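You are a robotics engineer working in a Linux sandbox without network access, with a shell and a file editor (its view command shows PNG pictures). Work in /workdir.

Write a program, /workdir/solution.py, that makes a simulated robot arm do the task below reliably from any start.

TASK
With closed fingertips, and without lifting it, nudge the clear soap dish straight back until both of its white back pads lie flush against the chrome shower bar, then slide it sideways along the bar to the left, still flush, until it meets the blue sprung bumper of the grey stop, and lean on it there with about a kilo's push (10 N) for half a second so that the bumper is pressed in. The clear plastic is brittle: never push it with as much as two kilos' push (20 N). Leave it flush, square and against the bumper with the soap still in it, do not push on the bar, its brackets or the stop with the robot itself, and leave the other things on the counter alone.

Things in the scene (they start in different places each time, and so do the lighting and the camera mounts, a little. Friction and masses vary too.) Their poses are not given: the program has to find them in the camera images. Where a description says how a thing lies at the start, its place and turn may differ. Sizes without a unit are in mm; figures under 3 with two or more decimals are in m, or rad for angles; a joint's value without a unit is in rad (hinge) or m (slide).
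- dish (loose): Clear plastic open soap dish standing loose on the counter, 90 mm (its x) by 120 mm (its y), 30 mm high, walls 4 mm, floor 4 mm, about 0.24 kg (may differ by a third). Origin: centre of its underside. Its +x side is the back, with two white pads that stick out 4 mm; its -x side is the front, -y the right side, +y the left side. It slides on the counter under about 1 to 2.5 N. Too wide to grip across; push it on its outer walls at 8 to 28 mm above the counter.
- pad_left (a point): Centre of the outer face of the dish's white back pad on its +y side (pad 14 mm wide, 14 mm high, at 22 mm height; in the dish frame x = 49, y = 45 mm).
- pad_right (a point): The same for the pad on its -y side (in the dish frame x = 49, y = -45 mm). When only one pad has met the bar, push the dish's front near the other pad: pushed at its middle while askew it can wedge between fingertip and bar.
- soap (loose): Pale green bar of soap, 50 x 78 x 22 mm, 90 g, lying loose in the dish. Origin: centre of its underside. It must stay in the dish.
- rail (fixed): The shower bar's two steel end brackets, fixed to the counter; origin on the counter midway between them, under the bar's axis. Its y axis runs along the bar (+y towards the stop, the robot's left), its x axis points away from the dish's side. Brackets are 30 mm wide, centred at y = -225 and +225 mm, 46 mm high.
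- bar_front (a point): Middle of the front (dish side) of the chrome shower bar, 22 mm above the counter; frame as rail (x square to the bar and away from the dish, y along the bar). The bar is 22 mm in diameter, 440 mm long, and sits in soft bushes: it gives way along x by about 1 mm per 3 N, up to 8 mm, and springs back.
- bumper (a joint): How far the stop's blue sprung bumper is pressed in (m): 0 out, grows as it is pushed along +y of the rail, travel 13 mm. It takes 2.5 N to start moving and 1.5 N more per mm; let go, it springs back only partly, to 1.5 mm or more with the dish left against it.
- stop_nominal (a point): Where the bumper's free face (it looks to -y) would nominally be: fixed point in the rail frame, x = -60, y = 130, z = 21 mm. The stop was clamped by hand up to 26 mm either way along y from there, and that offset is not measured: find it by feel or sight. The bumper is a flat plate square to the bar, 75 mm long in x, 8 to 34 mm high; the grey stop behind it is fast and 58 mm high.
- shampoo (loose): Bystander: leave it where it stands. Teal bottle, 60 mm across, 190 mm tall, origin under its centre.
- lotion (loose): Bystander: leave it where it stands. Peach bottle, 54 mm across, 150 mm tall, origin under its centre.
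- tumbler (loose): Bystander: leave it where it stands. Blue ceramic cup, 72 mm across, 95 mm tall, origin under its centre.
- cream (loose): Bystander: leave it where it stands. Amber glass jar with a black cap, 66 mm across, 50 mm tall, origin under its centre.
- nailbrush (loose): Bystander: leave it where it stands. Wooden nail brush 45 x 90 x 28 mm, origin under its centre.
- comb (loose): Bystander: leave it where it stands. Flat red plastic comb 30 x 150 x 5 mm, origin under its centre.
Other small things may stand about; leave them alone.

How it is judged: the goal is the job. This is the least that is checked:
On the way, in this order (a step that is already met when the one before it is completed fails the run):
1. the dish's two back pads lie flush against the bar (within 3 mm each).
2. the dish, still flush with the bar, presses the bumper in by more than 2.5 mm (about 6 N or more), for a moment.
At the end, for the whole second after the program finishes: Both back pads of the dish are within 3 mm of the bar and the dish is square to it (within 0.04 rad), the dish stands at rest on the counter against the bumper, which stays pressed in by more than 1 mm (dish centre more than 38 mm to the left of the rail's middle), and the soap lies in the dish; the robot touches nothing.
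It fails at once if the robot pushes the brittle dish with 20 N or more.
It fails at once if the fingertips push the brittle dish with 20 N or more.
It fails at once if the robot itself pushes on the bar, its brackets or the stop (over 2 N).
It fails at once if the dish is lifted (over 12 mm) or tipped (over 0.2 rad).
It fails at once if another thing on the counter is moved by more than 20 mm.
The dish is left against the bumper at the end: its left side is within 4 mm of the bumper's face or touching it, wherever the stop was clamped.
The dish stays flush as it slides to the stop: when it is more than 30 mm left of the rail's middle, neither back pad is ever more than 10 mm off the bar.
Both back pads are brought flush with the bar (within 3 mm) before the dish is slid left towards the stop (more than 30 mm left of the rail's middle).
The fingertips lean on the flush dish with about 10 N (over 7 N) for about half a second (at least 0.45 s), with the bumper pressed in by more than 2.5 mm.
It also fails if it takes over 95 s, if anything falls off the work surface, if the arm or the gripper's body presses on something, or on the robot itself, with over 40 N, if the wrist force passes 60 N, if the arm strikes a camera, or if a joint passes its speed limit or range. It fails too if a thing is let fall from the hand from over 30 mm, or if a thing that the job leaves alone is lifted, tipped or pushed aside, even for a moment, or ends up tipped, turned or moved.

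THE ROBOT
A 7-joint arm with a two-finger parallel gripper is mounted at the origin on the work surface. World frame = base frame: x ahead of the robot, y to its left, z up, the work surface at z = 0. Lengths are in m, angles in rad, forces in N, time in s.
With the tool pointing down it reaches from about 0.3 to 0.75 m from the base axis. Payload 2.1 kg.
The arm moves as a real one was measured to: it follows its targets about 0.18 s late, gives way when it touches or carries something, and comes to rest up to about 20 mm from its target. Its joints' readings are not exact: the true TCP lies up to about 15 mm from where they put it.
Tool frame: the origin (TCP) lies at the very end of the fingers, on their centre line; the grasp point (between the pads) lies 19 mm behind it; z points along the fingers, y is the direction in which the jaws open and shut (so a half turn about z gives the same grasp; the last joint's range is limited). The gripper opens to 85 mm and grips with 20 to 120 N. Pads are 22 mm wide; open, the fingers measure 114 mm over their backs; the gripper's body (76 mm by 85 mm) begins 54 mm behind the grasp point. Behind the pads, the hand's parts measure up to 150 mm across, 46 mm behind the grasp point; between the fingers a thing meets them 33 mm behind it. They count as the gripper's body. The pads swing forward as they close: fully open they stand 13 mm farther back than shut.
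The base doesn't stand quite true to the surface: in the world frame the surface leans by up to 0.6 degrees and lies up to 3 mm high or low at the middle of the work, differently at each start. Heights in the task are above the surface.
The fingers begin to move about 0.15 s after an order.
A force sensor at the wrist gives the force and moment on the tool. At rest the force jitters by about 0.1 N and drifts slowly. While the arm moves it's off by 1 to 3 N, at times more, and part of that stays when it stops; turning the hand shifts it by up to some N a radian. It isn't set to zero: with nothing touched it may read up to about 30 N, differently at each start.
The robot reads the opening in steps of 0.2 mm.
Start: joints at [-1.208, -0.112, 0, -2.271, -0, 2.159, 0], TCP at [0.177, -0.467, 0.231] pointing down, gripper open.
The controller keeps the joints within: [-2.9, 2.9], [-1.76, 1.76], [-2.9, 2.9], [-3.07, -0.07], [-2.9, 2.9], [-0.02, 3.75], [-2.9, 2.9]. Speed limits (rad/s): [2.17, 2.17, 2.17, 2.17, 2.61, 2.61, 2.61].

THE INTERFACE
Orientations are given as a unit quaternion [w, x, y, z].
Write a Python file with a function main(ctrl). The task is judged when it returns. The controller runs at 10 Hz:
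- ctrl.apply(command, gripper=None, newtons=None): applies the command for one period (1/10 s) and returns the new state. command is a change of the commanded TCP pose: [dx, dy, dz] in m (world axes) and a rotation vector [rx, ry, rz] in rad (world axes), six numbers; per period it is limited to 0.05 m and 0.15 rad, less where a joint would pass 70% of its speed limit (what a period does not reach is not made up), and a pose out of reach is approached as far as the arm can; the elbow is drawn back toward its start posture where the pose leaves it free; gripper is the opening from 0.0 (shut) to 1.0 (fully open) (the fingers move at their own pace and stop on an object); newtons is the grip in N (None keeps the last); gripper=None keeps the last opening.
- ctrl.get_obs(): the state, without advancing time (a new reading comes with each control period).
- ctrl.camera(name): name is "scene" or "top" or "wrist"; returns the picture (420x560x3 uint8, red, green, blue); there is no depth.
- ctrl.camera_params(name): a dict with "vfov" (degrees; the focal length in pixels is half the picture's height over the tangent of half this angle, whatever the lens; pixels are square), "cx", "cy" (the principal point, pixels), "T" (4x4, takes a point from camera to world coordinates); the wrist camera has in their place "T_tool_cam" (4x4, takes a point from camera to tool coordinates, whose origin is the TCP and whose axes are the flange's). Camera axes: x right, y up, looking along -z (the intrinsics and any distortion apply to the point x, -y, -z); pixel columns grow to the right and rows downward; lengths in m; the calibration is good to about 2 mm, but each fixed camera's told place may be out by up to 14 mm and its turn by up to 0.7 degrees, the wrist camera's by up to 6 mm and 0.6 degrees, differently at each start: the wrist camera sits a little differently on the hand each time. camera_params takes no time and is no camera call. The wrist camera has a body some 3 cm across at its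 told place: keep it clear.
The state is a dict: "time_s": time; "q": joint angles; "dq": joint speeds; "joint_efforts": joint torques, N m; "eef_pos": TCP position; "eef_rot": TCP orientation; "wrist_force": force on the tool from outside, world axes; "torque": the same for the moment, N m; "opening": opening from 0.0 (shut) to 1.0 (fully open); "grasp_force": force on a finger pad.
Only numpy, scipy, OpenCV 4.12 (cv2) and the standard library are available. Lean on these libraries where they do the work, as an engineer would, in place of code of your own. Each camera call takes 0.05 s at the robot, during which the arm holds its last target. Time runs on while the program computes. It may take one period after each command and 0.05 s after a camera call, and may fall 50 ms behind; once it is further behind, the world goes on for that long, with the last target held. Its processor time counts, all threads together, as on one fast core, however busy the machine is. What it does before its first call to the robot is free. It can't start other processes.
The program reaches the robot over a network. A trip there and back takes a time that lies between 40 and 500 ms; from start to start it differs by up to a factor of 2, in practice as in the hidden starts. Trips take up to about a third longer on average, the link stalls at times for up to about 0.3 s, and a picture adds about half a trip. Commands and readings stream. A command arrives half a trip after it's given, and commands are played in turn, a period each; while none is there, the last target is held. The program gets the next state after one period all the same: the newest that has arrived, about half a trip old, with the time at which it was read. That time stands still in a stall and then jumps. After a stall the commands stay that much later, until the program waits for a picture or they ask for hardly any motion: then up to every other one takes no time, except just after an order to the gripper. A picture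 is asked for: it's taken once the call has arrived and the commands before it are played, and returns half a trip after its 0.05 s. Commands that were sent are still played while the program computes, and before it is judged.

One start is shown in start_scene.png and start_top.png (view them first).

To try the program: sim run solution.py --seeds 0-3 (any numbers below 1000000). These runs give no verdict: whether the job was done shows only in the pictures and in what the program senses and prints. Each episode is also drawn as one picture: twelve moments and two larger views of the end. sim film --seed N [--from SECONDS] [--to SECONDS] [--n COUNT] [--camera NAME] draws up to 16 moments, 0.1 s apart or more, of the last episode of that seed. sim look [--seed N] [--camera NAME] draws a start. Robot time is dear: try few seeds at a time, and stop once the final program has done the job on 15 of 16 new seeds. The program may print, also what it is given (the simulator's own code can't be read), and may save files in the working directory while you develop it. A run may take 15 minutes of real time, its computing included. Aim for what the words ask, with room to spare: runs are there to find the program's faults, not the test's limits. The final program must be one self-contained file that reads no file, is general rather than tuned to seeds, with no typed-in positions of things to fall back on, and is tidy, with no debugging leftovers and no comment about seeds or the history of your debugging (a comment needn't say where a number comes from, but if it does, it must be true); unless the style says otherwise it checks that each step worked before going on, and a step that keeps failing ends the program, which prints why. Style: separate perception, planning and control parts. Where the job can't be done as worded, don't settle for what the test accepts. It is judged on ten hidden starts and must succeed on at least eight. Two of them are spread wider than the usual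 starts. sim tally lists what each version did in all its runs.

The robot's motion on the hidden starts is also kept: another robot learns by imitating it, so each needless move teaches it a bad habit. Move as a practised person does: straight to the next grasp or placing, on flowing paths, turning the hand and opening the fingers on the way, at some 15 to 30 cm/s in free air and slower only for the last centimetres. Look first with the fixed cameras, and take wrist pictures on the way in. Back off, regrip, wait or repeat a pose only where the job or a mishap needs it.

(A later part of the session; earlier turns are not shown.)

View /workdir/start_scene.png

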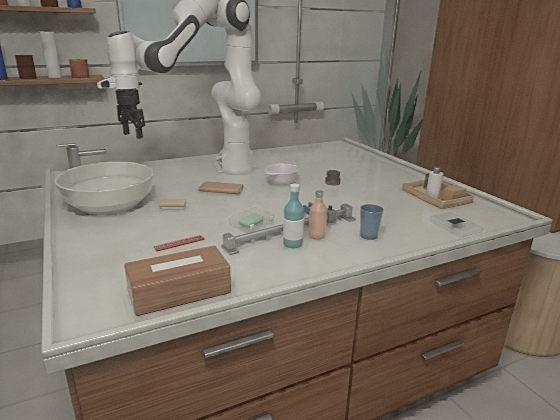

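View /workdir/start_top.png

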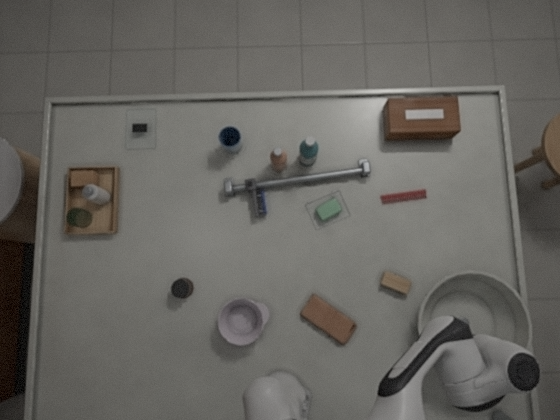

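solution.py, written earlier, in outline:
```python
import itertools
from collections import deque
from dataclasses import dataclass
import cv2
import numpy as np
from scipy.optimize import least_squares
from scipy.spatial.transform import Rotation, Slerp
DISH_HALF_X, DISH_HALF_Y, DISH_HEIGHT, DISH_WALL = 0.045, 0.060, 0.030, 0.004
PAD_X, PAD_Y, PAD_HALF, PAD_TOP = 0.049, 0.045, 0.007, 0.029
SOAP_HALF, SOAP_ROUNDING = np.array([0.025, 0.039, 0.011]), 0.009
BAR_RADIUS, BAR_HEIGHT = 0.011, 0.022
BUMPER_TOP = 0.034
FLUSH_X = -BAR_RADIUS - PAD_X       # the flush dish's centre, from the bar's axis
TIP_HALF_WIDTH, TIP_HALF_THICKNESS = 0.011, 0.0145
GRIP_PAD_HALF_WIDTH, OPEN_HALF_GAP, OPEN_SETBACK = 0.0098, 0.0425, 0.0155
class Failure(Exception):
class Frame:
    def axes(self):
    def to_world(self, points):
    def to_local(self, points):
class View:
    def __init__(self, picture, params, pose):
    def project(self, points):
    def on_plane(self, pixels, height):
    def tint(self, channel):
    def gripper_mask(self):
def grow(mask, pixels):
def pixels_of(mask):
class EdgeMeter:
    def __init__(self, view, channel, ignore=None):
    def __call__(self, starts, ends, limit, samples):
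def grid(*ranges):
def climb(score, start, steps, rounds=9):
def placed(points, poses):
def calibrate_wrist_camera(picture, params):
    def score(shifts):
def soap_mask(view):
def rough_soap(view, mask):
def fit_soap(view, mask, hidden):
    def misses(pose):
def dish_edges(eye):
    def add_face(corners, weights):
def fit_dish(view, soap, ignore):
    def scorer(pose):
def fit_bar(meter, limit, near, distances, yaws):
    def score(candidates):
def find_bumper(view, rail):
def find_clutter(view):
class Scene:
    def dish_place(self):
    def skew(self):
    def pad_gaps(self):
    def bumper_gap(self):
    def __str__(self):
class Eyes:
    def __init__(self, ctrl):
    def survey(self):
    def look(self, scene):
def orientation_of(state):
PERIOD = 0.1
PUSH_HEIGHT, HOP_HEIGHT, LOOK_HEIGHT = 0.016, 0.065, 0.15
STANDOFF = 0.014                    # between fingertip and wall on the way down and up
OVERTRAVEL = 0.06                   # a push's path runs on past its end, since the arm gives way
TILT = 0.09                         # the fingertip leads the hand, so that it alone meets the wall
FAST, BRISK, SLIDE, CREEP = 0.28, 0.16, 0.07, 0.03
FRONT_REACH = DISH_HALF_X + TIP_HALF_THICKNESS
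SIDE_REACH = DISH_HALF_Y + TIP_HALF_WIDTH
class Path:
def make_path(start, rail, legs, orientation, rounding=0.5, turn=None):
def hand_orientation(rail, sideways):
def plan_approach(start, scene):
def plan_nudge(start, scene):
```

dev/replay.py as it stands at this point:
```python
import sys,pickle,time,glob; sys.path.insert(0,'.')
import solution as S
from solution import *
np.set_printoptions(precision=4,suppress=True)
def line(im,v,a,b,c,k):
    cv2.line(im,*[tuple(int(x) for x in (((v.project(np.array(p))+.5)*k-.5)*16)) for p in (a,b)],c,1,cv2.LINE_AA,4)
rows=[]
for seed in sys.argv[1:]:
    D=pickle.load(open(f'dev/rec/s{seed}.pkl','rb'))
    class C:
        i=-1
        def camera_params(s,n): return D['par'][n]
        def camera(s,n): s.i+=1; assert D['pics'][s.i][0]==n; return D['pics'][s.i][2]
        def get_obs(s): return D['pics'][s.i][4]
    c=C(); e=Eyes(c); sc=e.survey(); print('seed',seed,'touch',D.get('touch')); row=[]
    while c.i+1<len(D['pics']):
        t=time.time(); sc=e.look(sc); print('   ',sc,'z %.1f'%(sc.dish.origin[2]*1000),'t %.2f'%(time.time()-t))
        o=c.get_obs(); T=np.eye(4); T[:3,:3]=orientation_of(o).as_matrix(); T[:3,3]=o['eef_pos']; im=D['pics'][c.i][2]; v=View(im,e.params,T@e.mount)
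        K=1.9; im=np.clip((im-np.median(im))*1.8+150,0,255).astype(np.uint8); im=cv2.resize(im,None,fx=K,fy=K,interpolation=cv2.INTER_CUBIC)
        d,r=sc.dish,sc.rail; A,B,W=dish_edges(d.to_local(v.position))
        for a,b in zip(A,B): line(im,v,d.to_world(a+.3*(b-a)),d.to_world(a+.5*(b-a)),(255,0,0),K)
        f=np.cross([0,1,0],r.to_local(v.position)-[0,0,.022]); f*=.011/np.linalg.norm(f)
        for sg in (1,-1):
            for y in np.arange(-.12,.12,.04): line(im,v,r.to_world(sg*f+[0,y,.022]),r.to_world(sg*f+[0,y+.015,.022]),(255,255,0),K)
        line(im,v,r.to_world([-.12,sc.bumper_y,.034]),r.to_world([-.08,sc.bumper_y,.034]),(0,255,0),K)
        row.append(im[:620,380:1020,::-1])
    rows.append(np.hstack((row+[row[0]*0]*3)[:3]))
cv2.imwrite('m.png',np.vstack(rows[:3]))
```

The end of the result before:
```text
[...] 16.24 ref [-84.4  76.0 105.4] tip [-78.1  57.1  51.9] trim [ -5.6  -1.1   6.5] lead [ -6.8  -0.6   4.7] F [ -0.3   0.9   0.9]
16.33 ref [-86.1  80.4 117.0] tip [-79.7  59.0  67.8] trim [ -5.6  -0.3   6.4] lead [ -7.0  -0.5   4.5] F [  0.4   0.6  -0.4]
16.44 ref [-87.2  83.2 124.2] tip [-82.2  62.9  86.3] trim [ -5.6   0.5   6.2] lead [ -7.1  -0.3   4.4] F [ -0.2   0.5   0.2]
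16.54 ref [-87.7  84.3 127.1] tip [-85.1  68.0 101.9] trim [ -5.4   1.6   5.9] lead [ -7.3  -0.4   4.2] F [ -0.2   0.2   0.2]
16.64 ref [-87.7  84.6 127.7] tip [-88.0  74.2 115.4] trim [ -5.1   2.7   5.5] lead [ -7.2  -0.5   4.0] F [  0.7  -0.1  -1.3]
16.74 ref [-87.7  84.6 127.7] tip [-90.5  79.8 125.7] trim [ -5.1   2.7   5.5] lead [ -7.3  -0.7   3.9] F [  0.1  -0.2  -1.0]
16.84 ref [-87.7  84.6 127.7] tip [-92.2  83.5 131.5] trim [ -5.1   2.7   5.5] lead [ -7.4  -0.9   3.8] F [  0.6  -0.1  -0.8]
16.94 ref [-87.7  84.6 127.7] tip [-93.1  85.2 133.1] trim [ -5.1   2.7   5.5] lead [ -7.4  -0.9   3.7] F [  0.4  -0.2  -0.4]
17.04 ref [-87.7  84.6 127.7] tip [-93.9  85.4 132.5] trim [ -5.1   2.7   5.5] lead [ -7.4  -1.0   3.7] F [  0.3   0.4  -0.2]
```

```bash
cd /workdir; python3 dev/replay.py 1 5 21 | grep pads
```

View /workdir/m.png

```text
    pads 46.9 and 45.3 mm from the bar, skew 0.019 rad, 109.5 mm to the bumper z 6.7 t 0.26
    pads -1.5 and 1.1 mm from the bar, skew -0.029 rad, 115.3 mm to the bumper z 4.2 t 0.15
    pads 2.1 and 3.1 mm from the bar, skew -0.011 rad, -6.8 mm to the bumper z 5.0 t 0.09
    pads 37.9 and 61.4 mm from the bar, skew -0.265 rad, 134.8 mm to the bumper z 6.1 t 0.31
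    pads 0.9 and -0.7 mm from the bar, skew 0.018 rad, 128.1 mm to the bumper z 3.7 t 0.11
    pads -0.6 and -2.0 mm from the bar, skew 0.016 rad, -8.9 mm to the bumper z 8.6 t 0.09
    pads 42.9 and 20.3 mm from the bar, skew 0.254 rad, 168.1 mm to the bumper z 11.1 t 0.21
    pads -4.9 and -2.7 mm from the bar, skew -0.024 rad, 181.5 mm to the bumper z 9.1 t 0.16
    pads -2.0 and -1.3 mm from the bar, skew -0.008 rad, -2.9 mm to the bumper z 9.5 t 0.10
```

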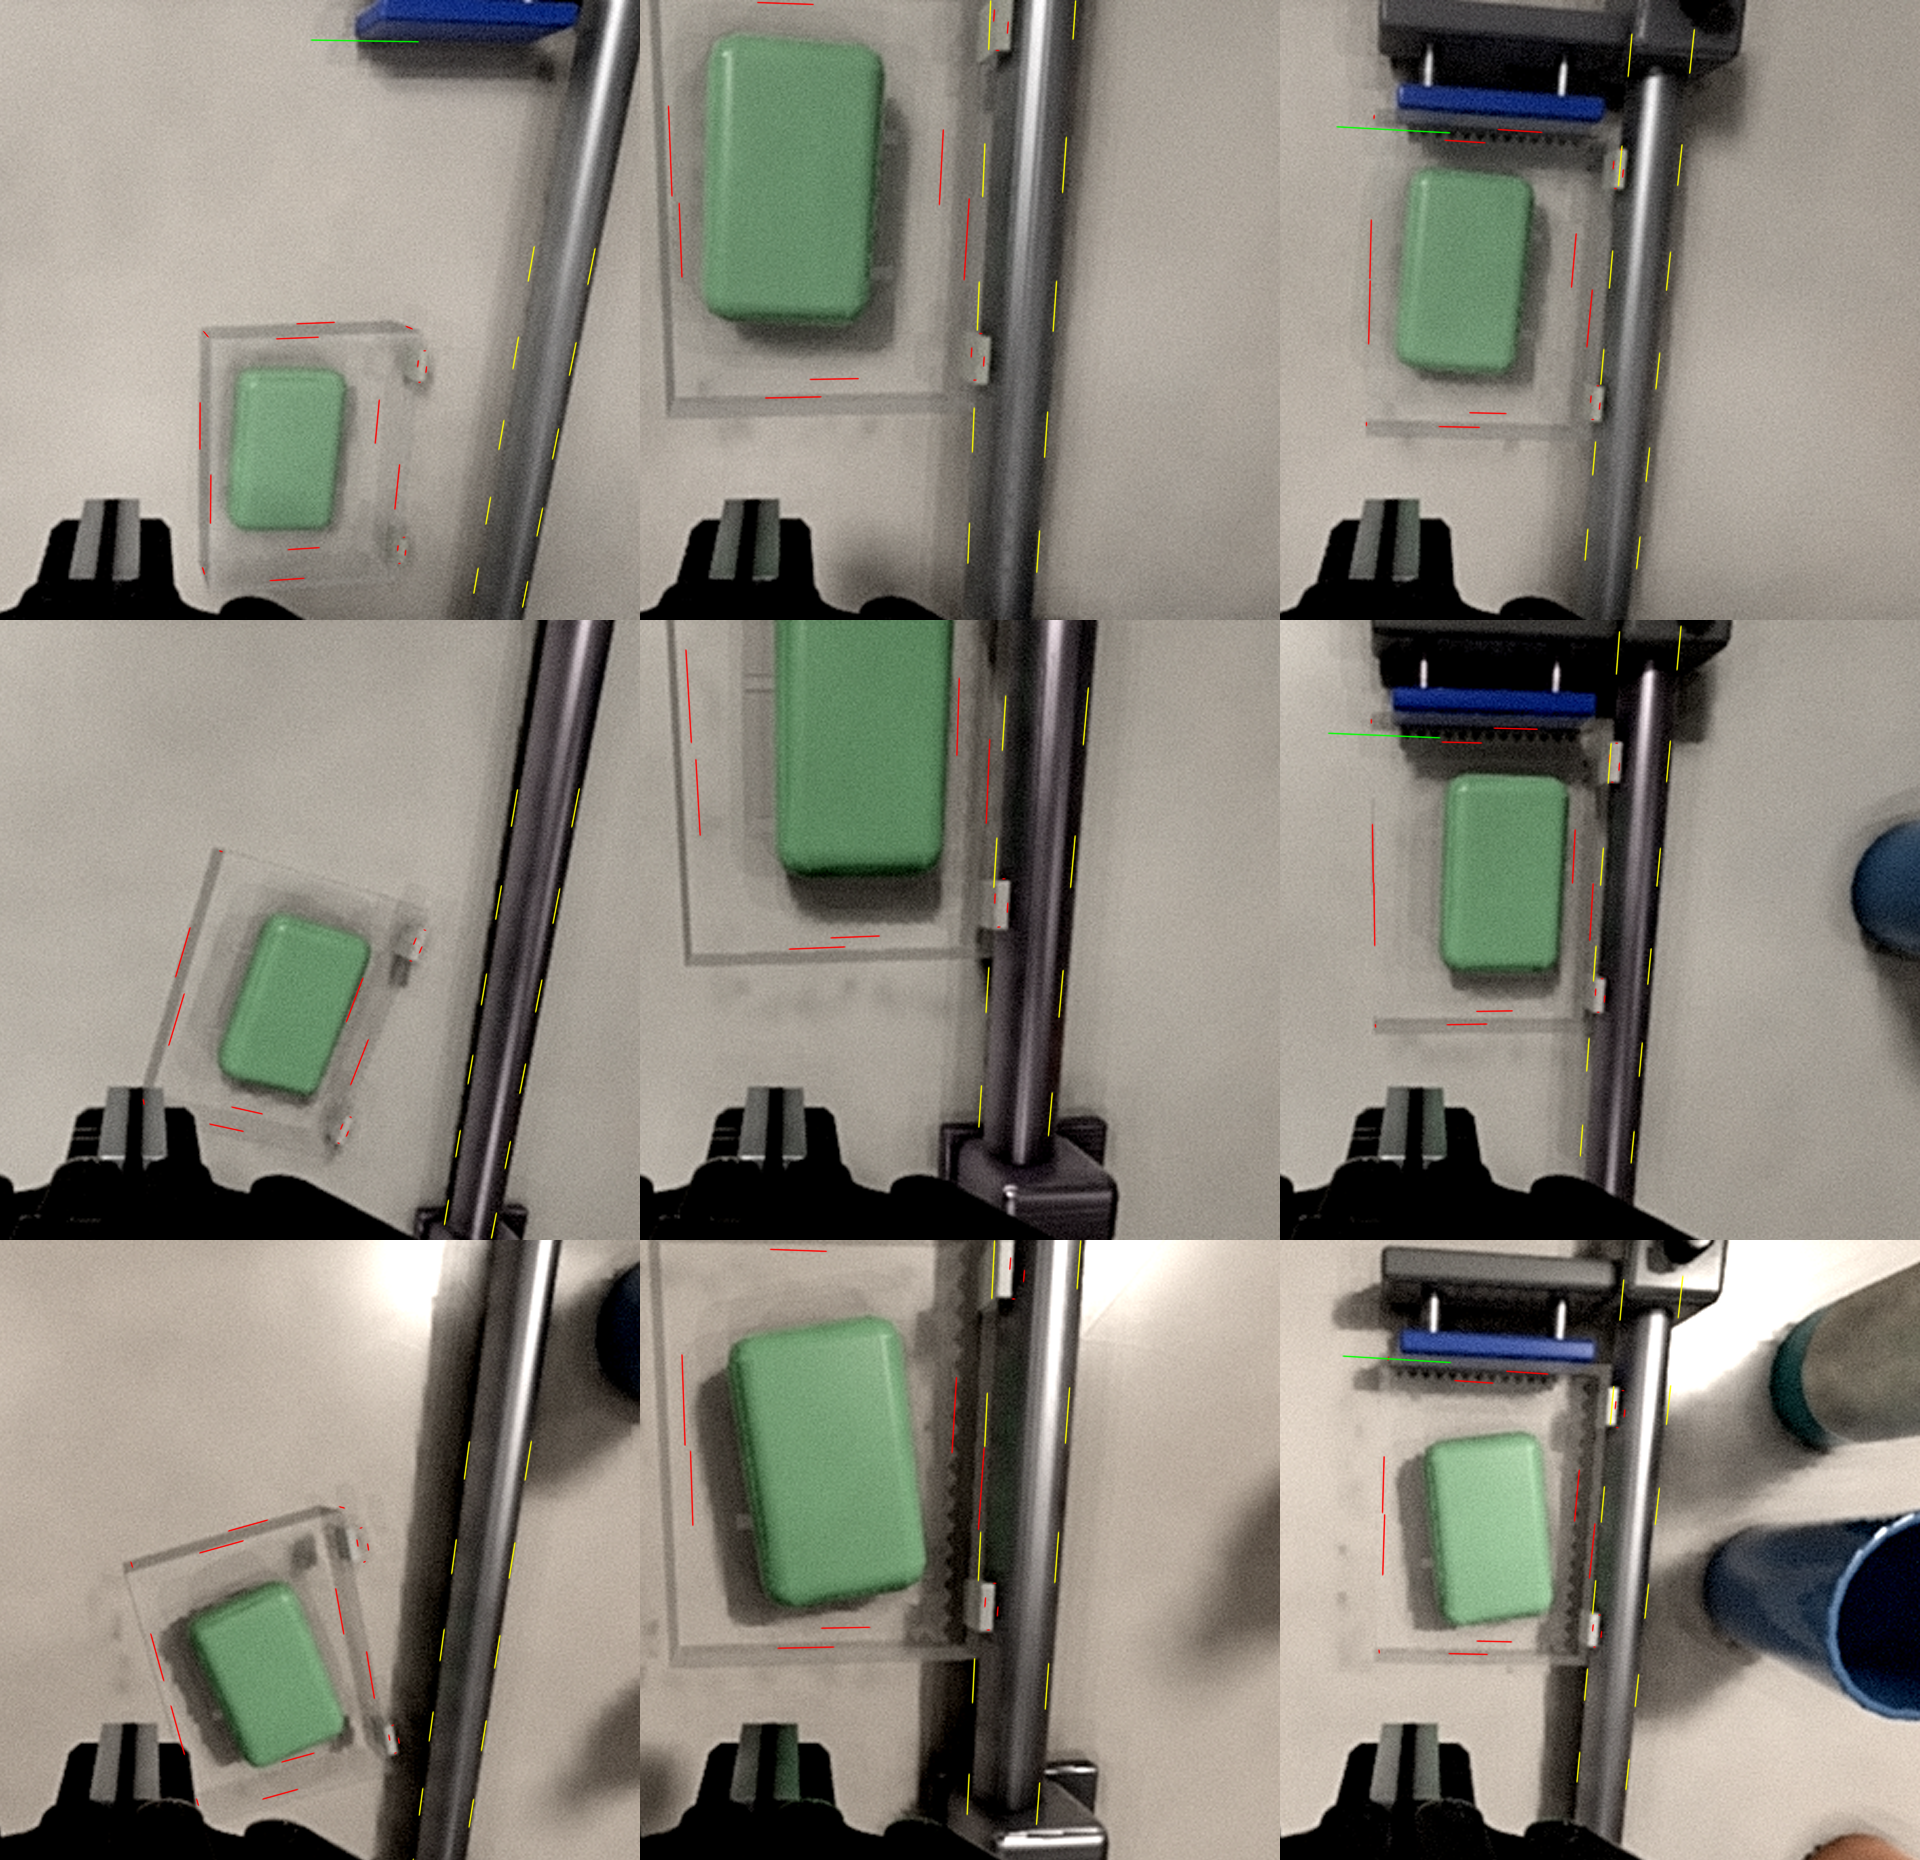

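```bash
cd /workdir; cat > dev/prof.py <<'E'
import sys,pickle,time,glob,io,contextlib; sys.path.insert(0,'.')
from solution import *
rows=[]
for seed,idx in ((1,2),(1,3),(5,2),(5,3),(0,2),(0,3),(21,2)):
    D=pickle.load(open(f'dev/rec/s{seed}.pkl','rb'))
    class C:
        i=-1
        def camera_params(s,n): return D['par'][n]
        def camera(s,n): s.i+=1; return D['pics'][s.i][2]
        def get_obs(s): return D['pics'][s.i][4]
    with contextlib.redirect_stdout(io.StringIO()):
        c=C(); e=Eyes(c); sc=e.survey()
        while c.i<idx: sc=e.look(sc)
    o=c.get_obs(); T=np.eye(4); T[:3,:3]=orientation_of(o).as_matrix(); T[:3,3]=o['eef_pos']; v=View(D['pics'][idx][2],e.params,T@e.mount); d=sc.dish
    eye=d.to_local(v.position); row=[]
    for ax,sg,h,L in ((0,-1,.045,.045),(0,1,.045,.03),(1,-1,.06,.033),(1,1,.06,.033)):
        s=np.linspace(h-.022,h+.012,460); t=np.linspace(-L,L,60); P=np.zeros((60,460,3)); P[...,ax]=sg*s; P[...,1-ax]=t[:,None]; P[...,2]=.03
        uv=v.project(d.to_world(P)).astype(np.float32); im=np.full((240,460,3),255,np.uint8)
        for z,w,col in ((0,h,(0,0,255)),(.004,h,(0,160,255)),(.03,h,(255,0,0)),(.03,h-.004,(255,200,0)),(.004,h-.004,(0,200,0))):
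            x=sg*eye[ax]+(w-sg*eye[ax])*(eye[2]-.03)/(eye[2]-z); x=int((x-s[0])/(s[1]-s[0])); cv2.line(im,(x,0),(x,240),col,1)
        for ch,k,col in ((np.log(v.grey),500,(0,0,0)),(v.colour[...,2]-v.colour[...,0],2500,(200,0,200))):
            p=cv2.remap(ch,uv[...,0],uv[...,1],1).mean(0); p=120-(p-np.median(p))*k
            cv2.polylines(im,[np.c_[np.arange(460),p.clip(0,239)].astype(np.int32)],0,col,1,cv2.LINE_AA)
        cv2.putText(im,f'{seed}/{idx} {"front back right left".split()[len(row)]} eye {1000*(sg*eye[ax]-h):.0f}',(5,15),0,.5,0); im[:,-2:]=0; im[-2:]=0; row.append(im)
    rows.append(np.hstack(row))
cv2.imwrite('m.png',np.vstack(rows))
E
python3 dev/prof.py
```

View /workdir/m.png

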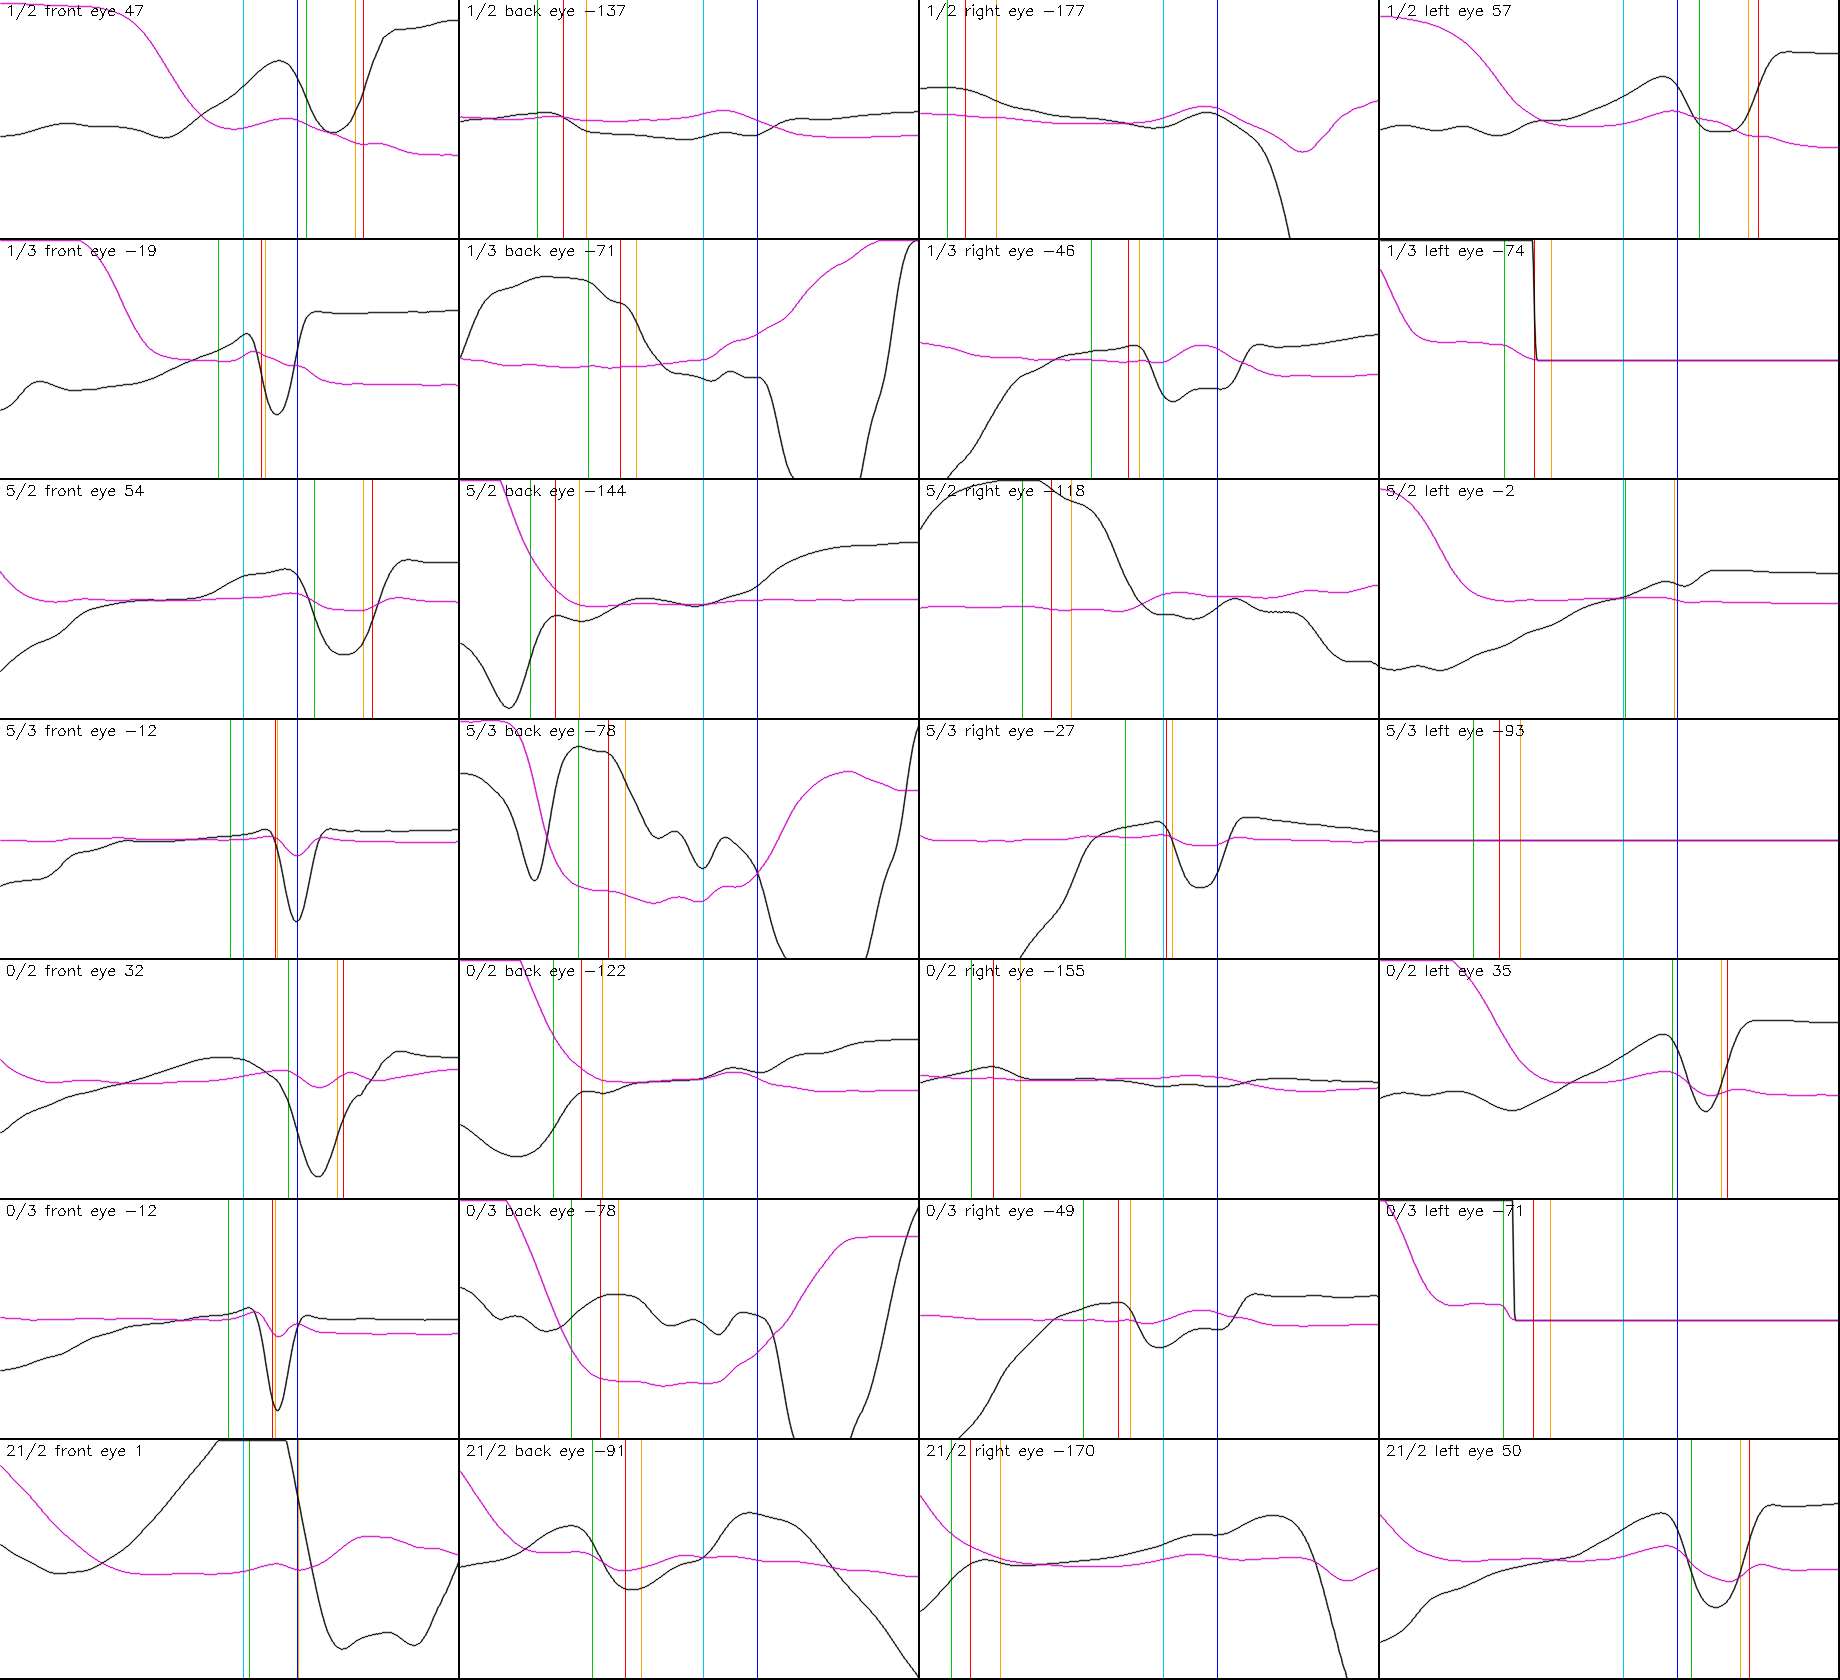

